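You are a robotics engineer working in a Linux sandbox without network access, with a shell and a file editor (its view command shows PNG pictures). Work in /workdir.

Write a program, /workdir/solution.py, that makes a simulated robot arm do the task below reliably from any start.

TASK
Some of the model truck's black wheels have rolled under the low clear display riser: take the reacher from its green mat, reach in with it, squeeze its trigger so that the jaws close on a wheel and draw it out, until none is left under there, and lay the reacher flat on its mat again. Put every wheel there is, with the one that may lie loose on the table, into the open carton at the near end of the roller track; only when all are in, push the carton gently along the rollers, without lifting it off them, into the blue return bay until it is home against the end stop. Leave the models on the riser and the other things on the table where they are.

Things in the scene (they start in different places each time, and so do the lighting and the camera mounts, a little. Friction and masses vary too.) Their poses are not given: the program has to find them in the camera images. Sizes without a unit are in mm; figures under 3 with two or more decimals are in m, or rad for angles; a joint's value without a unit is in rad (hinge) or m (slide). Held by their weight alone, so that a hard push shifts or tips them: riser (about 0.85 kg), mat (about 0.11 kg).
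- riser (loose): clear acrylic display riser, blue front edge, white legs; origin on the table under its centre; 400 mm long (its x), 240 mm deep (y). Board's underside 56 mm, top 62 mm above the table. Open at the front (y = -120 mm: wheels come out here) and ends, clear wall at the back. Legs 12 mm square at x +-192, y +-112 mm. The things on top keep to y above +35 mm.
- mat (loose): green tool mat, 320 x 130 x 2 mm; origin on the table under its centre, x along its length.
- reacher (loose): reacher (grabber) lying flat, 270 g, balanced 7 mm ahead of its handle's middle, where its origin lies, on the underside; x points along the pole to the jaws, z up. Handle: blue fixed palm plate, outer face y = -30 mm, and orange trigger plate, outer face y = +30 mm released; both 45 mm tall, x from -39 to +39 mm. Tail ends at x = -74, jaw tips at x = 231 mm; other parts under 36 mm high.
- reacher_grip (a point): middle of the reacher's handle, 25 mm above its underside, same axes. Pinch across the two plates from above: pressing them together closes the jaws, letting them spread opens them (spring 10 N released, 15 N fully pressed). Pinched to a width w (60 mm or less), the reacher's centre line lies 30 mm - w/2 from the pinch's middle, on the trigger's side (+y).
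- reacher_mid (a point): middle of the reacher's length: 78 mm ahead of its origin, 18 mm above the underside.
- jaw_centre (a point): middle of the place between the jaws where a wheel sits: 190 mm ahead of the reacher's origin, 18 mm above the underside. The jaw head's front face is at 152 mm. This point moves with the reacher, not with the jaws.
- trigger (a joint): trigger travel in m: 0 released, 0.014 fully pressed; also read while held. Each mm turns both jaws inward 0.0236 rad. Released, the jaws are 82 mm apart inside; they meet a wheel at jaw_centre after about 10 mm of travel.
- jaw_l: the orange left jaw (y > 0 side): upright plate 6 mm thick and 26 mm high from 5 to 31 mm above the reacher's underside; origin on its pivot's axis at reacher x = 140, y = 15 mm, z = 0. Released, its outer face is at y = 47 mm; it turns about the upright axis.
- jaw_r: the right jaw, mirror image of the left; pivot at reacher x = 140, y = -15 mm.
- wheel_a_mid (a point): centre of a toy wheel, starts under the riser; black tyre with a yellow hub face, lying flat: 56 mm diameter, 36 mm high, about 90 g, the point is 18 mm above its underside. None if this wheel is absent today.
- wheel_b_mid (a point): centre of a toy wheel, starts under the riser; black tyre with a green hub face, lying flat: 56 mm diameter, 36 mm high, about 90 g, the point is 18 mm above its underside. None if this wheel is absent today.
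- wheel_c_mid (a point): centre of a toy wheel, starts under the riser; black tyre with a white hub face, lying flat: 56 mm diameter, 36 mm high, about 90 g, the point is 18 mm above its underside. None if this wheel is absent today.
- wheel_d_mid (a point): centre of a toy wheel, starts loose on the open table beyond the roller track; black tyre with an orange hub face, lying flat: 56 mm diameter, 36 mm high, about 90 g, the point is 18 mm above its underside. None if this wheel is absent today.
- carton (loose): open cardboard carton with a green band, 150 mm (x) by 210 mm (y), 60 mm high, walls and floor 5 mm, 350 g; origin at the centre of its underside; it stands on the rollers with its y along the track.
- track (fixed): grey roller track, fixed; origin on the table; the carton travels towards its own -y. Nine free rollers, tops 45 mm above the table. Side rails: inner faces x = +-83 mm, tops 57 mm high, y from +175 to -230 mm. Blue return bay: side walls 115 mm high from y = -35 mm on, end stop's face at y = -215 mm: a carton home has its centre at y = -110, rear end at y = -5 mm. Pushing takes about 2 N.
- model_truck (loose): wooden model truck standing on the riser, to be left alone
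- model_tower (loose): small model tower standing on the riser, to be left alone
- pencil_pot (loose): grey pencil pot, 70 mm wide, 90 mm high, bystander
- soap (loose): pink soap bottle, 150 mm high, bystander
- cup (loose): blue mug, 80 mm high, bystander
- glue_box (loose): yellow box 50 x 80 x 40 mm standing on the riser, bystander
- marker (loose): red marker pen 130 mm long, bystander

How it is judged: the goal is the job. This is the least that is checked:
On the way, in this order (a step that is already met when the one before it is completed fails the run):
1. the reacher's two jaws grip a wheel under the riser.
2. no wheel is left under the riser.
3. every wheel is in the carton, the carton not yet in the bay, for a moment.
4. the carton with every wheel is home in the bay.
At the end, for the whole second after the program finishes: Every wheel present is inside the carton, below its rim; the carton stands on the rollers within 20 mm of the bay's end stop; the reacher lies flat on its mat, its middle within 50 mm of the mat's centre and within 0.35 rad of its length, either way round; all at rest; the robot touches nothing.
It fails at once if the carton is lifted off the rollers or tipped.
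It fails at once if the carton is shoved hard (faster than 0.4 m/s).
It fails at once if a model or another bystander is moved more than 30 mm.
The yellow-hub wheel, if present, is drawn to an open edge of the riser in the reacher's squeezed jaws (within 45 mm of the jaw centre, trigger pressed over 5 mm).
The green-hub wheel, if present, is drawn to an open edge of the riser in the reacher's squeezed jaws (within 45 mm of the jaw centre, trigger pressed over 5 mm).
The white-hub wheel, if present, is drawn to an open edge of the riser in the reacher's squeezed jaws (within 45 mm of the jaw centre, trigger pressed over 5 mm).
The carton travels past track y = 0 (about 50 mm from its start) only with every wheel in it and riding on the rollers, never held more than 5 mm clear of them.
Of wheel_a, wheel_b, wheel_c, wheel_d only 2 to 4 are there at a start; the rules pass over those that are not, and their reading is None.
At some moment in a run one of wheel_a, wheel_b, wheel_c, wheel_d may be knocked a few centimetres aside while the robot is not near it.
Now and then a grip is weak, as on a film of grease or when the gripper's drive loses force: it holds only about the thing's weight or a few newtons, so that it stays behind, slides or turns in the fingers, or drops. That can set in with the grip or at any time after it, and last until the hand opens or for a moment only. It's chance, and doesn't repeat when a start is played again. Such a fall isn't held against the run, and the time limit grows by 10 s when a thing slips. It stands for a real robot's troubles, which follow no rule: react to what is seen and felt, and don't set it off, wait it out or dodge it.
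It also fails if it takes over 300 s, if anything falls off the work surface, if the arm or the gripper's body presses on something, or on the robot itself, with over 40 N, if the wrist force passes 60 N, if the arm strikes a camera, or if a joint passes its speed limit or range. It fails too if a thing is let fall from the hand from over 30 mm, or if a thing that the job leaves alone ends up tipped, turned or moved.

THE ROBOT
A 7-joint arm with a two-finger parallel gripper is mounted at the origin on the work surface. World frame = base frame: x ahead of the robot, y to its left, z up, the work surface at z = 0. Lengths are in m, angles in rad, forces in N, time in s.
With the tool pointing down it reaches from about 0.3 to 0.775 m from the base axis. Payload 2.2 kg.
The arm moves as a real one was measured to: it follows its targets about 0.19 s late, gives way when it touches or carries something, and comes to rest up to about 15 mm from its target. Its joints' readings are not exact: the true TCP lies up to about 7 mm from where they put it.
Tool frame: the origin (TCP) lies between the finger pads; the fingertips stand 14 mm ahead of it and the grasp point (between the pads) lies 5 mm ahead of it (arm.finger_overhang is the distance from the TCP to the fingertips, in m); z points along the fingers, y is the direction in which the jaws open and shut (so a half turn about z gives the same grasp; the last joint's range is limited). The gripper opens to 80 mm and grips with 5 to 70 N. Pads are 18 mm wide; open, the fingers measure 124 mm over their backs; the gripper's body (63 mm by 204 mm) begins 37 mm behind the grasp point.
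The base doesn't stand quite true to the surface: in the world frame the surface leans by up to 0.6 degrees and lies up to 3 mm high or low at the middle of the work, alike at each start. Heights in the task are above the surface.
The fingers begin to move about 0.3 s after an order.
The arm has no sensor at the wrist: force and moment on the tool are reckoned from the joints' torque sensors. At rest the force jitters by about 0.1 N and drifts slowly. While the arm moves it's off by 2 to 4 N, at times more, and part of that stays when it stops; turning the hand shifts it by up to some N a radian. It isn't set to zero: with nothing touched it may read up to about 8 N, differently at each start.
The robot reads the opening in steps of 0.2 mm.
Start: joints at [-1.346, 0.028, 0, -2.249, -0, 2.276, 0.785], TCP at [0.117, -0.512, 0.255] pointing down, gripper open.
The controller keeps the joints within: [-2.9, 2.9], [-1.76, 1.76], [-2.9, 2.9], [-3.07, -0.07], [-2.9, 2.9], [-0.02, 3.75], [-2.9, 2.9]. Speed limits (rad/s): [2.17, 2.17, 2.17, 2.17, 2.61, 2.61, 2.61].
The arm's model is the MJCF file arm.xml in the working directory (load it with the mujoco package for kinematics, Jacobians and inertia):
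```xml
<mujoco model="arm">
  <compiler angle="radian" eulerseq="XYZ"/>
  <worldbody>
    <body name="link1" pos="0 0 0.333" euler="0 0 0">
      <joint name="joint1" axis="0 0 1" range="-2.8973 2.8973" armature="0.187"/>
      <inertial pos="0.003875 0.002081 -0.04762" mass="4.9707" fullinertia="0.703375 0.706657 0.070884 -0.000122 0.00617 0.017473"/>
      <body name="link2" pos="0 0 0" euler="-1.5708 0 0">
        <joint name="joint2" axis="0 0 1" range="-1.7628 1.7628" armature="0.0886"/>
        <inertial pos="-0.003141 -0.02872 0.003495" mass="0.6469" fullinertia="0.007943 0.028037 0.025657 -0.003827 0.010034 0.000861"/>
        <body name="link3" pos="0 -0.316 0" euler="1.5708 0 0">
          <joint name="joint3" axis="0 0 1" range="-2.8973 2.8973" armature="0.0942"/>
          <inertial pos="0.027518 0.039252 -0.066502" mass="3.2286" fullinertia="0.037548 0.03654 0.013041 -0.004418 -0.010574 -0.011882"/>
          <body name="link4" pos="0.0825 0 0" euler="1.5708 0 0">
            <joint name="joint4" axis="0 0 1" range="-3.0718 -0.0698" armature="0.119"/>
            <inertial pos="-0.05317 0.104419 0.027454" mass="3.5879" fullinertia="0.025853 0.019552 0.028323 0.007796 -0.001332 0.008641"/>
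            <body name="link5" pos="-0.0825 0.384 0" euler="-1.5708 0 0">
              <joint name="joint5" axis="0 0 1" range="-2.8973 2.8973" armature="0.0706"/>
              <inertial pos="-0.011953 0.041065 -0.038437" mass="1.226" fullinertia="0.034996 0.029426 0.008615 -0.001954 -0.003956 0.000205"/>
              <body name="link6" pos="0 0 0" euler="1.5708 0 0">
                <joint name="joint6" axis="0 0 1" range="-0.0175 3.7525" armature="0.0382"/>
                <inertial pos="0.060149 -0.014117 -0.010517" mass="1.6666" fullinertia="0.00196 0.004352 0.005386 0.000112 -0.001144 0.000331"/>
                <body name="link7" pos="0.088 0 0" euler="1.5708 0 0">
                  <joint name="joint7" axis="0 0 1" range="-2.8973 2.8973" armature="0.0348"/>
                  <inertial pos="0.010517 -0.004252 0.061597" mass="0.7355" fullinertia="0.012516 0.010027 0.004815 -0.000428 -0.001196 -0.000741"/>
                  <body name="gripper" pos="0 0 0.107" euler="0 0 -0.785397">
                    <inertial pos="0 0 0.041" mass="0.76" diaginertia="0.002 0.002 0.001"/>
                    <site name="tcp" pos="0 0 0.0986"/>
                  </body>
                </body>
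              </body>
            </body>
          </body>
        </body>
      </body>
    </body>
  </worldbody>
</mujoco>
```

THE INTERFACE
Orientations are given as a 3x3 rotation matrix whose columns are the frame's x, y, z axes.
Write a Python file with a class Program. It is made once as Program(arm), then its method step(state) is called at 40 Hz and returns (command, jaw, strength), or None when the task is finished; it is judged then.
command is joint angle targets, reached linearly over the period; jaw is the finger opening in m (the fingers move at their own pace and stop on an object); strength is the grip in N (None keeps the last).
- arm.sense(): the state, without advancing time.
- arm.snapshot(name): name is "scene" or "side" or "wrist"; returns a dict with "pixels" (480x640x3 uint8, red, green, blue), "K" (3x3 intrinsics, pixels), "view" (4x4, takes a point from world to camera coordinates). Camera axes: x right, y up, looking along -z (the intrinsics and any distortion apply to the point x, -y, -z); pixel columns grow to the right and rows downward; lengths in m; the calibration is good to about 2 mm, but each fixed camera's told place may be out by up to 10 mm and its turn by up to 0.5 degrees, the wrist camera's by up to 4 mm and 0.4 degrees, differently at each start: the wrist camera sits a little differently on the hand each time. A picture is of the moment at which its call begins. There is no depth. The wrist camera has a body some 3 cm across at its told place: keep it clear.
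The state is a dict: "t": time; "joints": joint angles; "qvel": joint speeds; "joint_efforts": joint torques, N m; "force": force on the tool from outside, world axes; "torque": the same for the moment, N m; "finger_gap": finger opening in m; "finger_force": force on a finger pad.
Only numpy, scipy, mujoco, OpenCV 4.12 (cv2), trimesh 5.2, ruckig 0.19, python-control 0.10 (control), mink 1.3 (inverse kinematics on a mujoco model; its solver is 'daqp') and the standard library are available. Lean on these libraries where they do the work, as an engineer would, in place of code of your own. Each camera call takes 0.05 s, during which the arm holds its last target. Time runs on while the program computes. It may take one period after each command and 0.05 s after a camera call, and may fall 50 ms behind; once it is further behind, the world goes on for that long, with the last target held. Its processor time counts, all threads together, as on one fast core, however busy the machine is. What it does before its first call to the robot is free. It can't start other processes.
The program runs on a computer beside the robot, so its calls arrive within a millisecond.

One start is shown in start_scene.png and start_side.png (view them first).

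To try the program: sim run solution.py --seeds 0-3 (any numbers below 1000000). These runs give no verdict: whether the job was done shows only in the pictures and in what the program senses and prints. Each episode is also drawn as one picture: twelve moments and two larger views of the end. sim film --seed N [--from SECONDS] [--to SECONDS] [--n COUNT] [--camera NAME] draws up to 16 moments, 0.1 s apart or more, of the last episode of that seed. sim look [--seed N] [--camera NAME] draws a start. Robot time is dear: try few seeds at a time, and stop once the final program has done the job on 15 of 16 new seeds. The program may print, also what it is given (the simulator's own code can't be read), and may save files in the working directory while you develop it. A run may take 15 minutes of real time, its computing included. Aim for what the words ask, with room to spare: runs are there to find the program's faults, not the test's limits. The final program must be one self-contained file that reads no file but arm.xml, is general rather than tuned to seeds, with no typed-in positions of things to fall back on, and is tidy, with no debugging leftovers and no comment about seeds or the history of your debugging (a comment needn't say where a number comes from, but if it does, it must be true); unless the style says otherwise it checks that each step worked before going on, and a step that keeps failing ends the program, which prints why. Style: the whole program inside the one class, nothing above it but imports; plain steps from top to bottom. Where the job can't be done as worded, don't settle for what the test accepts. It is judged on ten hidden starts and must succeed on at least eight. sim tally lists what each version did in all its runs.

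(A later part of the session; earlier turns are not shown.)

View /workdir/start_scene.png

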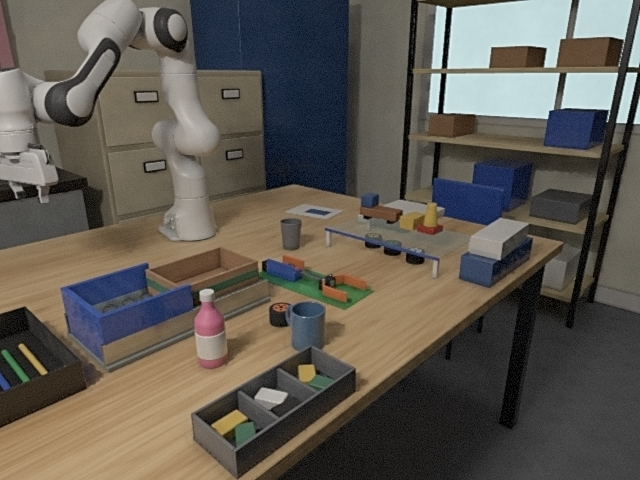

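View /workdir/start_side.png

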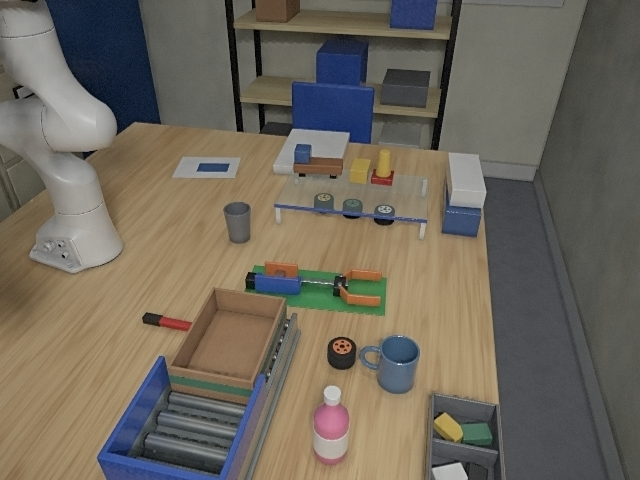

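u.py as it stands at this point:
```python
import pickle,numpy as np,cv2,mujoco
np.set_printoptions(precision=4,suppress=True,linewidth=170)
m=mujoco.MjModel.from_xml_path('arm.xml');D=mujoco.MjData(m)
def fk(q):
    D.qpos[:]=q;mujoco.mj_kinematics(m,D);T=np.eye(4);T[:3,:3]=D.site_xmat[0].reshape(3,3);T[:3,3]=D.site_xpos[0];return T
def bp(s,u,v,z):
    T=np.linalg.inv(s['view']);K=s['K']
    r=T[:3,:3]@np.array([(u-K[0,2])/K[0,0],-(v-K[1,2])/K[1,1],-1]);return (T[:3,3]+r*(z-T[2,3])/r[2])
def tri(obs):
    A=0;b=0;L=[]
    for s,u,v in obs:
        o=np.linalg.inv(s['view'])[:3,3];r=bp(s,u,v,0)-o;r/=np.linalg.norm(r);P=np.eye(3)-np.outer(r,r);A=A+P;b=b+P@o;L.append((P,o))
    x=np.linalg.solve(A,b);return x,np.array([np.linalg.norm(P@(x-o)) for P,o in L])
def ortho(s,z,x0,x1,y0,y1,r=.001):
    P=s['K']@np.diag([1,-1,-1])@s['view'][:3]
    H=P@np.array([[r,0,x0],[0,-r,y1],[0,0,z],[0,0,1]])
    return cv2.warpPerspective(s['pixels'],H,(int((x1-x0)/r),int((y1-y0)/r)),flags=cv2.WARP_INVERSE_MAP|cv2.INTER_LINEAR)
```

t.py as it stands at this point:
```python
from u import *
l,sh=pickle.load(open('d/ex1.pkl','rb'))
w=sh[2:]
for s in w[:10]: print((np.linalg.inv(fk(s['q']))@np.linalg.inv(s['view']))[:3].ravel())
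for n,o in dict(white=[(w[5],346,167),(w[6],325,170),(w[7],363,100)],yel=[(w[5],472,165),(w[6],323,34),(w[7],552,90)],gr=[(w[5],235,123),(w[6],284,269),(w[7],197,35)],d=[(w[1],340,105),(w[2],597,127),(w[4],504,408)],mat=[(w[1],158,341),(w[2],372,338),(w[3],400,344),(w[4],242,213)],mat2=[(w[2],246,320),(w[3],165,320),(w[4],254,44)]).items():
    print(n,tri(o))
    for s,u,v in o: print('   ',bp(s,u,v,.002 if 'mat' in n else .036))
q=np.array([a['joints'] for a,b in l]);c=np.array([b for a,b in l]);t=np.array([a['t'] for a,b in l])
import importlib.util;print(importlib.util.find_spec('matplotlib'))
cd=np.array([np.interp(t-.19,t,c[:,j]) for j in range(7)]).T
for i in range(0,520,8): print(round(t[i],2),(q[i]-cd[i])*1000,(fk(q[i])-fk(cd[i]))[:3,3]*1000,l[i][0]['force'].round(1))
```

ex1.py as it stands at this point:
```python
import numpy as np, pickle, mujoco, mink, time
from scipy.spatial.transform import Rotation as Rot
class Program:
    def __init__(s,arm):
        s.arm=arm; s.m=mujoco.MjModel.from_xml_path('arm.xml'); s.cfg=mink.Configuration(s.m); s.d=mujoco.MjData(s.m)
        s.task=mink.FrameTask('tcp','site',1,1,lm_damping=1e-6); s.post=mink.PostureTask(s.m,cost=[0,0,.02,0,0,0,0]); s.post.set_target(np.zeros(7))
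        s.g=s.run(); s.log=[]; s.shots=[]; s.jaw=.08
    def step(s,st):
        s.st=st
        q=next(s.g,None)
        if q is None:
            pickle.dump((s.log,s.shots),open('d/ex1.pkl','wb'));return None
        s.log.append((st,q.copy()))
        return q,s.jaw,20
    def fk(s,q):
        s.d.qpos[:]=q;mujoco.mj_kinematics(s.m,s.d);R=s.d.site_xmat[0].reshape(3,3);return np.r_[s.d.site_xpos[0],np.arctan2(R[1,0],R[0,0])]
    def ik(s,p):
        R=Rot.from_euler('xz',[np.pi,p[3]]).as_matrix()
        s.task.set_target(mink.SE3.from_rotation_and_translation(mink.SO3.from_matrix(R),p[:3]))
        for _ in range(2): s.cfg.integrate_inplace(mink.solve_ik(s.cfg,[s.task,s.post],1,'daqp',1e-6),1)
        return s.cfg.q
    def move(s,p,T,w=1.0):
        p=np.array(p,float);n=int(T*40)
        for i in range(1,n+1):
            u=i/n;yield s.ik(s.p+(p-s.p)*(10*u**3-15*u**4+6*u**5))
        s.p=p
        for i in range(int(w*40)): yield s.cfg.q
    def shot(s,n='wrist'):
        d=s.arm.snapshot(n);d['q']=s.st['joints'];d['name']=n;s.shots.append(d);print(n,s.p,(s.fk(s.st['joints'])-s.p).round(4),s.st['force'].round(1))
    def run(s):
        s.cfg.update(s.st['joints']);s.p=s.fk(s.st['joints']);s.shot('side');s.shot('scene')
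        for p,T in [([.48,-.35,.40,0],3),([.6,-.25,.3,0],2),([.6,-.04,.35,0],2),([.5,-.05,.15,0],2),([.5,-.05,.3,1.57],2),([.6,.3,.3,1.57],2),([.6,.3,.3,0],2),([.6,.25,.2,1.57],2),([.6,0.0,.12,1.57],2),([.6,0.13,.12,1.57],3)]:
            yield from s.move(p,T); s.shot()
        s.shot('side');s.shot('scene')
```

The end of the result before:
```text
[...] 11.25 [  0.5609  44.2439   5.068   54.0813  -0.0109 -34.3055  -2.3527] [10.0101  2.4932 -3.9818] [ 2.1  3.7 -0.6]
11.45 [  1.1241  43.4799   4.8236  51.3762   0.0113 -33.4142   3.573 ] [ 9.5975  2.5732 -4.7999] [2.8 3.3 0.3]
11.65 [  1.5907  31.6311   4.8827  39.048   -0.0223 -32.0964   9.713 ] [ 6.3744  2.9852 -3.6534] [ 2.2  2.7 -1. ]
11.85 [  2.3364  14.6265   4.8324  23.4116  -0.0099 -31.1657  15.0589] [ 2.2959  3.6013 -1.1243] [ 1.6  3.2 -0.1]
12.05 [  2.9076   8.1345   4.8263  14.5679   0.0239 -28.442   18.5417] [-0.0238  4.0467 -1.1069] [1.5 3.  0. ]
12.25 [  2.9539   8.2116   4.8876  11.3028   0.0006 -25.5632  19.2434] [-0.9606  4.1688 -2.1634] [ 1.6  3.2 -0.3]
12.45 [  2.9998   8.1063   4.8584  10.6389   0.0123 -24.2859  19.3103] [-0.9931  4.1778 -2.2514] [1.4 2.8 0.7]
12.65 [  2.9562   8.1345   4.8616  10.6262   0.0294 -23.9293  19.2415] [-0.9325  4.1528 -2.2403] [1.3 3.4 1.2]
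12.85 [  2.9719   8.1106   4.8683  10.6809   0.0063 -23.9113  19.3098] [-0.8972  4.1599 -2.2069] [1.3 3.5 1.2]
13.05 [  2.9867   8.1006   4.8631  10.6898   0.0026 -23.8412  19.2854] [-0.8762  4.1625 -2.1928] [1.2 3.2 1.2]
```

```bash
cd /workdir; cat > t.py <<'E'
from u import *
l,sh=pickle.load(open('d/ex1.pkl','rb'))
w=sh[2:]
ims=[]
for s in [w[1],w[2],w[3],w[4],w[8],sh[0]]:
    o=ortho(s,.002,.38,.80,-.16,.1,.0007)[...,::-1].copy()
    for x in np.arange(.4,.8,.05): cv2.line(o,(int((x-.38)/.0007),0),(int((x-.38)/.0007),999),(255,255,255))
    for y in np.arange(-.15,.1,.05): cv2.line(o,(0,int((.1-y)/.0007)),(999,int((.1-y)/.0007)),(255,255,255))
    ims.append(o);print(s['q'],fk(s['q'])[:3,2])
cv2.imwrite('pics/m.png',np.vstack([np.hstack(ims[:3]),np.hstack(ims[3:])]))
E
python t.py
```

View /workdir/pics/m.png

```text
[-0.4026  0.3286  0.0071 -1.7169  0.      2.0267  0.3781] [-0.0165  0.0094 -0.9998]
[-0.0745  0.1765  0.0072 -1.816  -0.      1.9954  0.7063] [ 0.0029  0.0011 -1.    ]
[-0.0967  0.1762  0.0049 -2.3798  0.      2.5347  0.705 ] [-0.0212  0.0028 -0.9998]
[-0.0973 -0.0801  0.0049 -2.2782 -0.      2.2021 -0.8659] [ 0.004  -0.0008 -1.    ]
[ 0.0024  0.4615 -0.0004 -2.0226 -0.      2.4651 -0.769 ] [-0.019  -0.0002 -0.9998]
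[-1.3461  0.0313  0.0001 -2.2498  0.      2.276   0.7854] [-0.0011  0.005  -1.    ]
```

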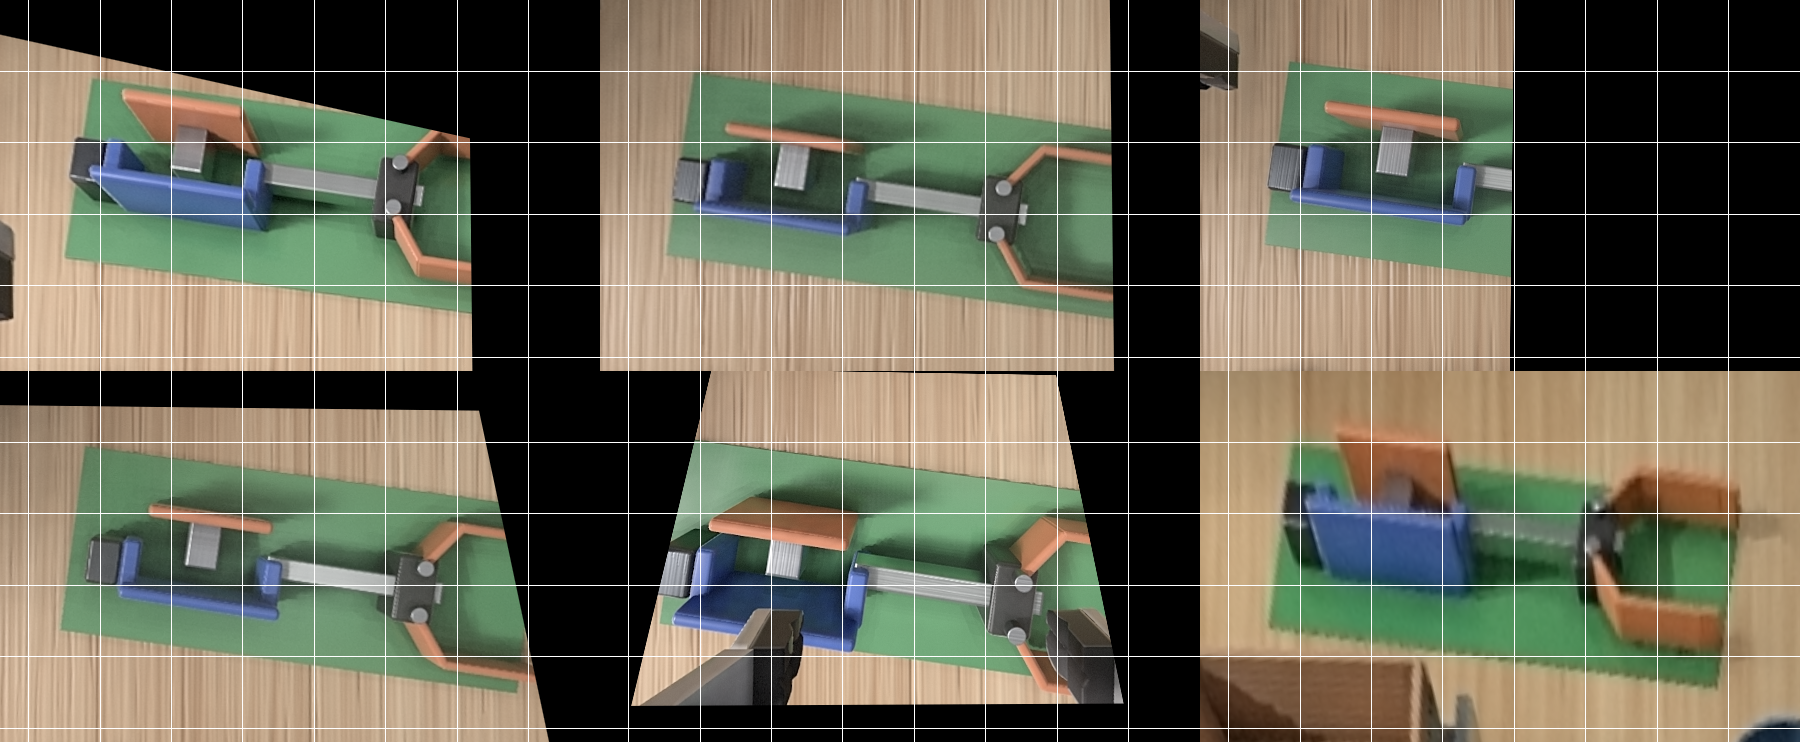

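```bash
cd /workdir; python - <<'E'
s=open('ex1.py').read()
s=s[:s.index("        for p,T in")].replace('ex1.pkl','ex2.pkl')
s=s.replace("        return q,s.jaw,20","""        s.hist.append(q.copy());e=s.hist[max(0,len(s.hist)-9)]-st['joints']
        s.bias=np.clip(s.bias+4*.025*e,-.08,.08)
        return q+s.bias+.7*e,s.jaw,20""").replace("s.jaw=.08","s.jaw=.08;s.hist=[];s.bias=np.zeros(7)")
s+='''        yield from s.move([.5,-.2,.3,0],3,0)
        A=np.array([.53,-.03,.17,0])
        for d in ([0,-.05,0,0],[0,.05,0,0],[.05,0,0,0],[-.05,0,0,0],[0,0,.05,0],[0,0,-.05,0],[0,0,0,.3],[0,0,0,-.3]):
            yield from s.move(A+d,1.5 if d[1]<0 else .8,.2)
            yield from s.move(A,.8,.9); s.shot()
        for p in ([.56,-.03,.27,0],[.6,-.03,.37,0],[.5,-.03,.1,0],[.5,-.03,.17,1.57],[.5,-.03,.17,-1.57]):
            yield from s.move(p,3 if p[3]<0 else 1.6,.9); s.shot()
'''
open('ex2.py','w').write(s)
E
sim run ex2.py --seeds 1
cat > t.py <<'E'
from u import *
import matplotlib;matplotlib.use('Agg');import matplotlib.pyplot as plt
l,sh=pickle.load(open('d/ex2.pkl','rb'))
for s in sh[2:]:
    r=.0004;o=ortho(s,.002,.38,.62,-.14,.1,r).astype(float)
    g=((o[...,1]-o[...,0])/(o.sum(2)+1)>.04).astype(np.uint8)
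    g=cv2.morphologyEx(g,cv2.MORPH_OPEN,np.ones((3,3)))
    col=g[:,300:360];up=.1-col.argmax(0).mean()*r;lo=.1-(len(g)-col[::-1].argmax(0).mean())*r
    le=.38+g[160:190].argmax(1).mean()*r
    print(np.array([up,lo,le])*1000,s['q'])
t=np.array([a['t'] for a,b in l]);P=np.array([fk(a['joints']) for a,b in l]);C=np.array([fk(b) for a,b in l])
f,ax=plt.subplots(3,1,figsize=(18,10))
ax[0].plot(t[8:],(P[8:,:3,3]-C[:-8,:3,3])*1000);ax[1].plot(t,P[:,:2,2]*1000);ax[2].plot(t,[a['force'] for a,b in l])
for a in ax:a.grid()
plt.tight_layout();plt.savefig('pics/m.png')
E
python t.py
```

View /workdir/pics/m.png

```text
seed 1: ran (41.25 s)
  peaks (forces smoothed over 0.04 s; joint_speed as a share of its limit): {'wrist_N': 1.48, 'joint_speed': 0.76}
  printed:
    side [ 0.11686894 -0.51104562  0.25239107 -1.34598124] [0. 0. 0. 0.] [-0.1 -2.2 -0.6]
    scene [ 0.11686894 -0.51104562  0.25239107 -1.34598124] [0. 0. 0. 0.] [-0.1 -2.2 -0.6]
    wrist [ 0.53 -0.03  0.17  0.  ] [-0.0006 -0.0001  0.0007 -0.0042] [ 0.2  3.7 -0.8]
    wrist [ 0.53 -0.03  0.17  0.  ] [-0.0008  0.0007  0.0002  0.0059] [ 1.1  3.2 -0.4]
    wrist [ 0.53 -0.03  0.17  0.  ] [-0.0005  0.0002 -0.0005 -0.0042] [ 1.7  2.8 -0.7]
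    wrist [ 0.53 -0.03  0.17  0.  ] [ 0.0005 -0.0001 -0.      0.0053] [ 2.   3.1 -0.7]
    wrist [ 0.53 -0.03  0.17  0.  ] [ 0.0004 -0.0001 -0.0009 -0.0002] [ 2.   3.4 -0.7]
    wrist [ 0.53 -0.03  0.17  0.  ] [-0.0014  0.0002  0.0014  0.0002] [ 1.1  3.1 -1.3]
    wrist [ 0.53 -0.03  0.17  0.  ] [ 0.0002  0.     -0.0003 -0.0086] [1.8 3.8 0.3]
    wrist [ 0.53 -0.03  0.17  0.  ] [ 0.0002  0.     -0.0003  0.0086] [ 2.2  3.9 -0.7]
    wrist [ 0.56 -0.03  0.27  0.  ] [0.0001 0.0001 0.0008 0.    ] [ 1.7  3.4 -0.9]
    wrist [ 0.6  -0.03  0.37  0.  ] [ 0.0022  0.     -0.0002  0.0001] [ 2.   4.  -0.5]
    wrist [ 0.5  -0.03  0.1   0.  ] [ 0.0004 -0.0005 -0.0004 -0.0004] [ 1.5  2.5 -0.4]
    wrist [ 0.5  -0.03  0.17  1.57] [-0.0012 -0.0002  0.0016  0.0048] [-4.2  5.5  0.1]
    wrist [ 0.5  -0.03  0.17 -1.57] [ 0.      0.0006 -0.0001 -0.0083] [-1.  -1.5 -0.2]
seed 1 drawn, picture: /workdir/pics/film_3_1.png
1 run
[ 47.36 -83.12 439.76] [-0.0538  0.1897 -0.0028 -2.2874 -0.      2.4767  0.733 ]
[ 47.4133 -83.1067 439.68  ] [-0.0541  0.1897 -0.0012 -2.2892  0.      2.4794  0.7242]
[ 47.42   -83.0867 439.76  ] [-0.0569  0.1922  0.0006 -2.2881  0.      2.4806  0.7333]
[ 47.3267 -83.1667 439.7867] [-0.0561  0.1944 -0.0006 -2.2825  0.      2.475   0.7234]
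[ 47.4267 -83.06   439.7333] [-0.0561  0.1945 -0.0006 -2.2866 -0.      2.4838  0.729 ]
[ 47.3467 -83.1867 439.7733] [-0.0561  0.1872 -0.0001 -2.2878  0.      2.4715  0.7289]
[ 47.38   -83.0733 439.8133] [-0.0569  0.1937  0.0004 -2.2849 -0.      2.4783  0.7375]
[ 47.38   -83.0933 439.72  ] [-0.0569  0.1936  0.0004 -2.2852  0.      2.479   0.7203]
[ 43.12   -86.98   441.6133] [-0.0537  0.1052  0.0004 -2.103   0.      2.2081  0.7321]
[ 38.9867 -90.6667 443.6   ] [-0.0501  0.1431  0.0004 -1.7889 -0.      1.931   0.7356]
[ 50.4133 -80.5467 438.36  ] [-0.0576  0.2874 -0.0031 -2.3949 -0.      2.6843  0.7253]
[ 42.7267 -88.4133 435.7467] [-0.0615  0.113   0.001  -2.395  -0.0001  2.5096 -0.8498]
[ 44.5067 -85.5067 444.5467] [-0.0598  0.1202  0.0011 -2.39   -0.      2.5094  2.305 ]
```

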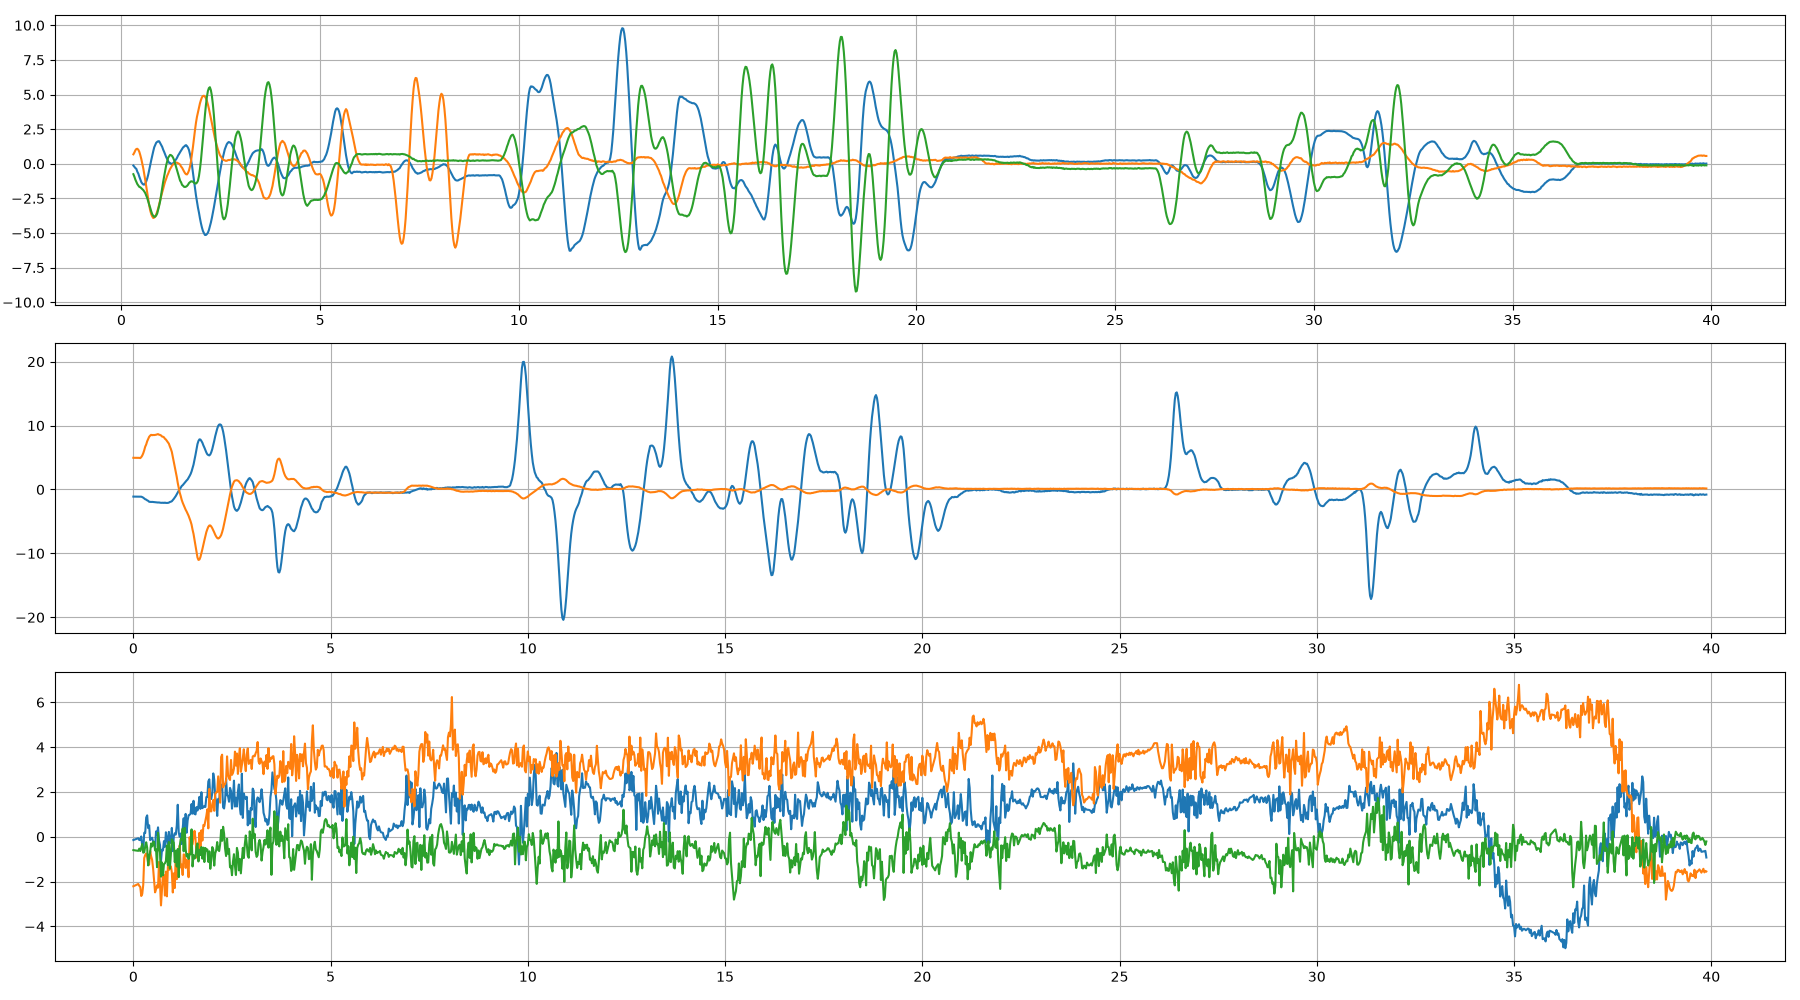

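```bash
cd /workdir; cat > ba.py <<'E'
from u import *
import sys
from scipy.optimize import least_squares
from scipy.spatial.transform import Rotation as Rot
w=pickle.load(open('d/ex1.pkl','rb'))[1][2:12]+pickle.load(open('d/ex2.pkl','rb'))[1][9:]
K=w[0]['K'];M=np.linalg.inv(fk(w[0]['q']))@np.linalg.inv(w[0]['view'])
sift=cv2.SIFT_create(contrastThreshold=.015,edgeThreshold=6)
mask=np.full((480,640),255,np.uint8);mask[365:]=0
F=[sift.detectAndCompute(cv2.cvtColor(s['pixels'],cv2.COLOR_RGB2GRAY),mask) for s in w]
pairs=[]
def rays(T,uv,f=1,k=0):
    x=(uv-K[:2,2])/K[0,0]/f;x=x*(1+k*(x**2).sum(1,keepdims=True))
    r=np.c_[x[:,0],-x[:,1],-np.ones(len(x))]@T[:3,:3].T;return r/np.linalg.norm(r,axis=1,keepdims=True)
def two(Ta,Tb,ra,rb):
    n=np.cross(ra,rb);nn=np.linalg.norm(n,axis=1);b=Tb[:3,3]-Ta[:3,3]
    ta=(np.cross(b,rb)*n).sum(1)/nn**2;return n@b/nn,Ta[:3,3]+ra*ta[:,None]
for i in range(len(w)):
  for j in range(i):
    mm=[a for a,b in cv2.BFMatcher().knnMatch(F[i][1],F[j][1],k=2) if a.distance<.7*b.distance]
    if len(mm)<4: continue
    a=np.array([F[i][0][x.queryIdx].pt for x in mm]);b=np.array([F[j][0][x.trainIdx].pt for x in mm])
    Ta,Tb=[np.linalg.inv(w[x]['view']) for x in(i,j)]
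    d,X=two(Ta,Tb,rays(Ta,a),rays(Tb,b));ok=(abs(d)<.012)&(X[:,2]>-.03)&(X[:,2]<.13)
    if ok.sum()>=3: pairs.append((i,j,a[ok],b[ok]))
print([(i,j,len(a)) for i,j,a,b in pairs])
def cams(p):
    E=np.eye(4);E[:3,:3]=Rot.from_rotvec(p[10:13]).as_matrix();E[:3,3]=p[7:10]
    Mm=M.copy();Mm[:3,:3]=E[:3,:3]@M[:3,:3];Mm[:3,3]+=p[7:10]
    return [fk(s['q']+p[:7])@Mm for s in w]
def res(p,sig,pts=False):
    C=cams(p);o=[two(C[i],C[j],rays(C[i],a,1+p[13],p[14]),rays(C[j],b,1+p[13],p[14])) for i,j,a,b in pairs]
    if pts: return np.vstack([x[1] for x in o])
    return np.r_[np.concatenate([x[0] for x in o])/.0004,p/sig*.3]
for name,sig in dict(cam=[1e-7]*7+[.004]*3+[.03]*3+[1e-7]*2,joint=[.02]*7+[1e-7]*8,both=[.02]*7+[.004]*3+[.03]*3+[1e-7]*2,all=[.02]*7+[.004]*3+[.03]*3+[.02,.1]).items():
    sig=np.array(sig);p=np.zeros(15)
    for ls,fs in(('soft_l1',1),('cauchy',1)): r=least_squares(res,p,args=(sig,),loss=ls,x_scale=sig);p=r.x
    print(name,r.cost,np.median(abs(r.fun))*.4,p*1000)
    X=res(p,sig,True);print(np.histogram(X[:,2],np.arange(-.02,.06,.004))[0])
E
python ba.py
```

```text
[(1, 0, 7), (2, 0, 6), (2, 1, 24), (3, 2, 17), (4, 0, 3), (4, 1, 18), (4, 2, 31), (4, 3, 13), (6, 2, 4), (6, 5, 24), (7, 5, 48), (7, 6, 24), (8, 3, 4), (8, 4, 10), (10, 1, 3), (10, 2, 18), (10, 3, 75), (10, 4, 20), (10, 8, 8), (11, 0, 3), (11, 1, 15), (11, 2, 87), (11, 3, 29), (11, 4, 34), (11, 6, 6), (11, 7, 3), (11, 8, 8), (11, 9, 6), (11, 10, 57), (12, 1, 22), (12, 2, 124), (12, 3, 13), (12, 4, 30), (12, 5, 5), (12, 8, 5), (12, 10, 18), (12, 11, 56), (13, 2, 8), (13, 3, 60), (13, 4, 4), (13, 8, 6), (13, 9, 4), (13, 10, 47), (13, 11, 13), (14, 1, 10), (14, 2, 6), (14, 3, 12), (14, 4, 35), (14, 8, 6), (14, 10, 13), (14, 11, 13), (14, 12, 11), (14, 13, 9), (15, 1, 7), (15, 2, 13), (15, 3, 15), (15, 4, 19), (15, 8, 3), (15, 10, 19), (15, 11, 18), (15, 12, 11), (15, 13, 8), (15, 14, 23)]
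cam 1437.7707516659457 0.8874581107853374 [ 0.      0.     -0.     -0.      0.     -0.      0.      5.6676 16.7523 -1.8189 37.6507 -4.8536 15.6561 -0.      0.    ]
[ 28  43  79 116 135 176  82  38  47  51  75  56  50  59  37  25  28  20  10]
joint 1628.7076326581519 1.1443290472442271 [  0.002    6.1144 -71.9655   6.9896  20.8822  -8.7604  -0.7967   0.       0.      -0.      -0.       0.      -0.      -0.       0.    ]
[ 14  32  60 167 111 124 102  87  40  61  72  61  54  52  75  24  34  15  13]
both 784.7595127973475 0.32097332187293104 [  0.0003   0.4365   4.1984   3.2035  26.8199 -10.9761  -1.049    0.21     2.9495  -2.9144  -0.7607   1.8367 -14.0982   0.       0.    ]
[  3  13  15  15  57 264 280  56  29  29  30  43 101  92  61  50  22  30  17]
all 784.1050448562617 0.3101648967626333 [  0.0114   1.1957   3.7457   3.408   26.8044 -10.9868  -1.0176   0.2639   2.9348  -3.3951  -0.8526   1.8155 -14.027    1.4909   2.5306]
[  3  13  14  15  54 254 292  58  28  29  29  44 101  96  55  52  23  30  17]
```

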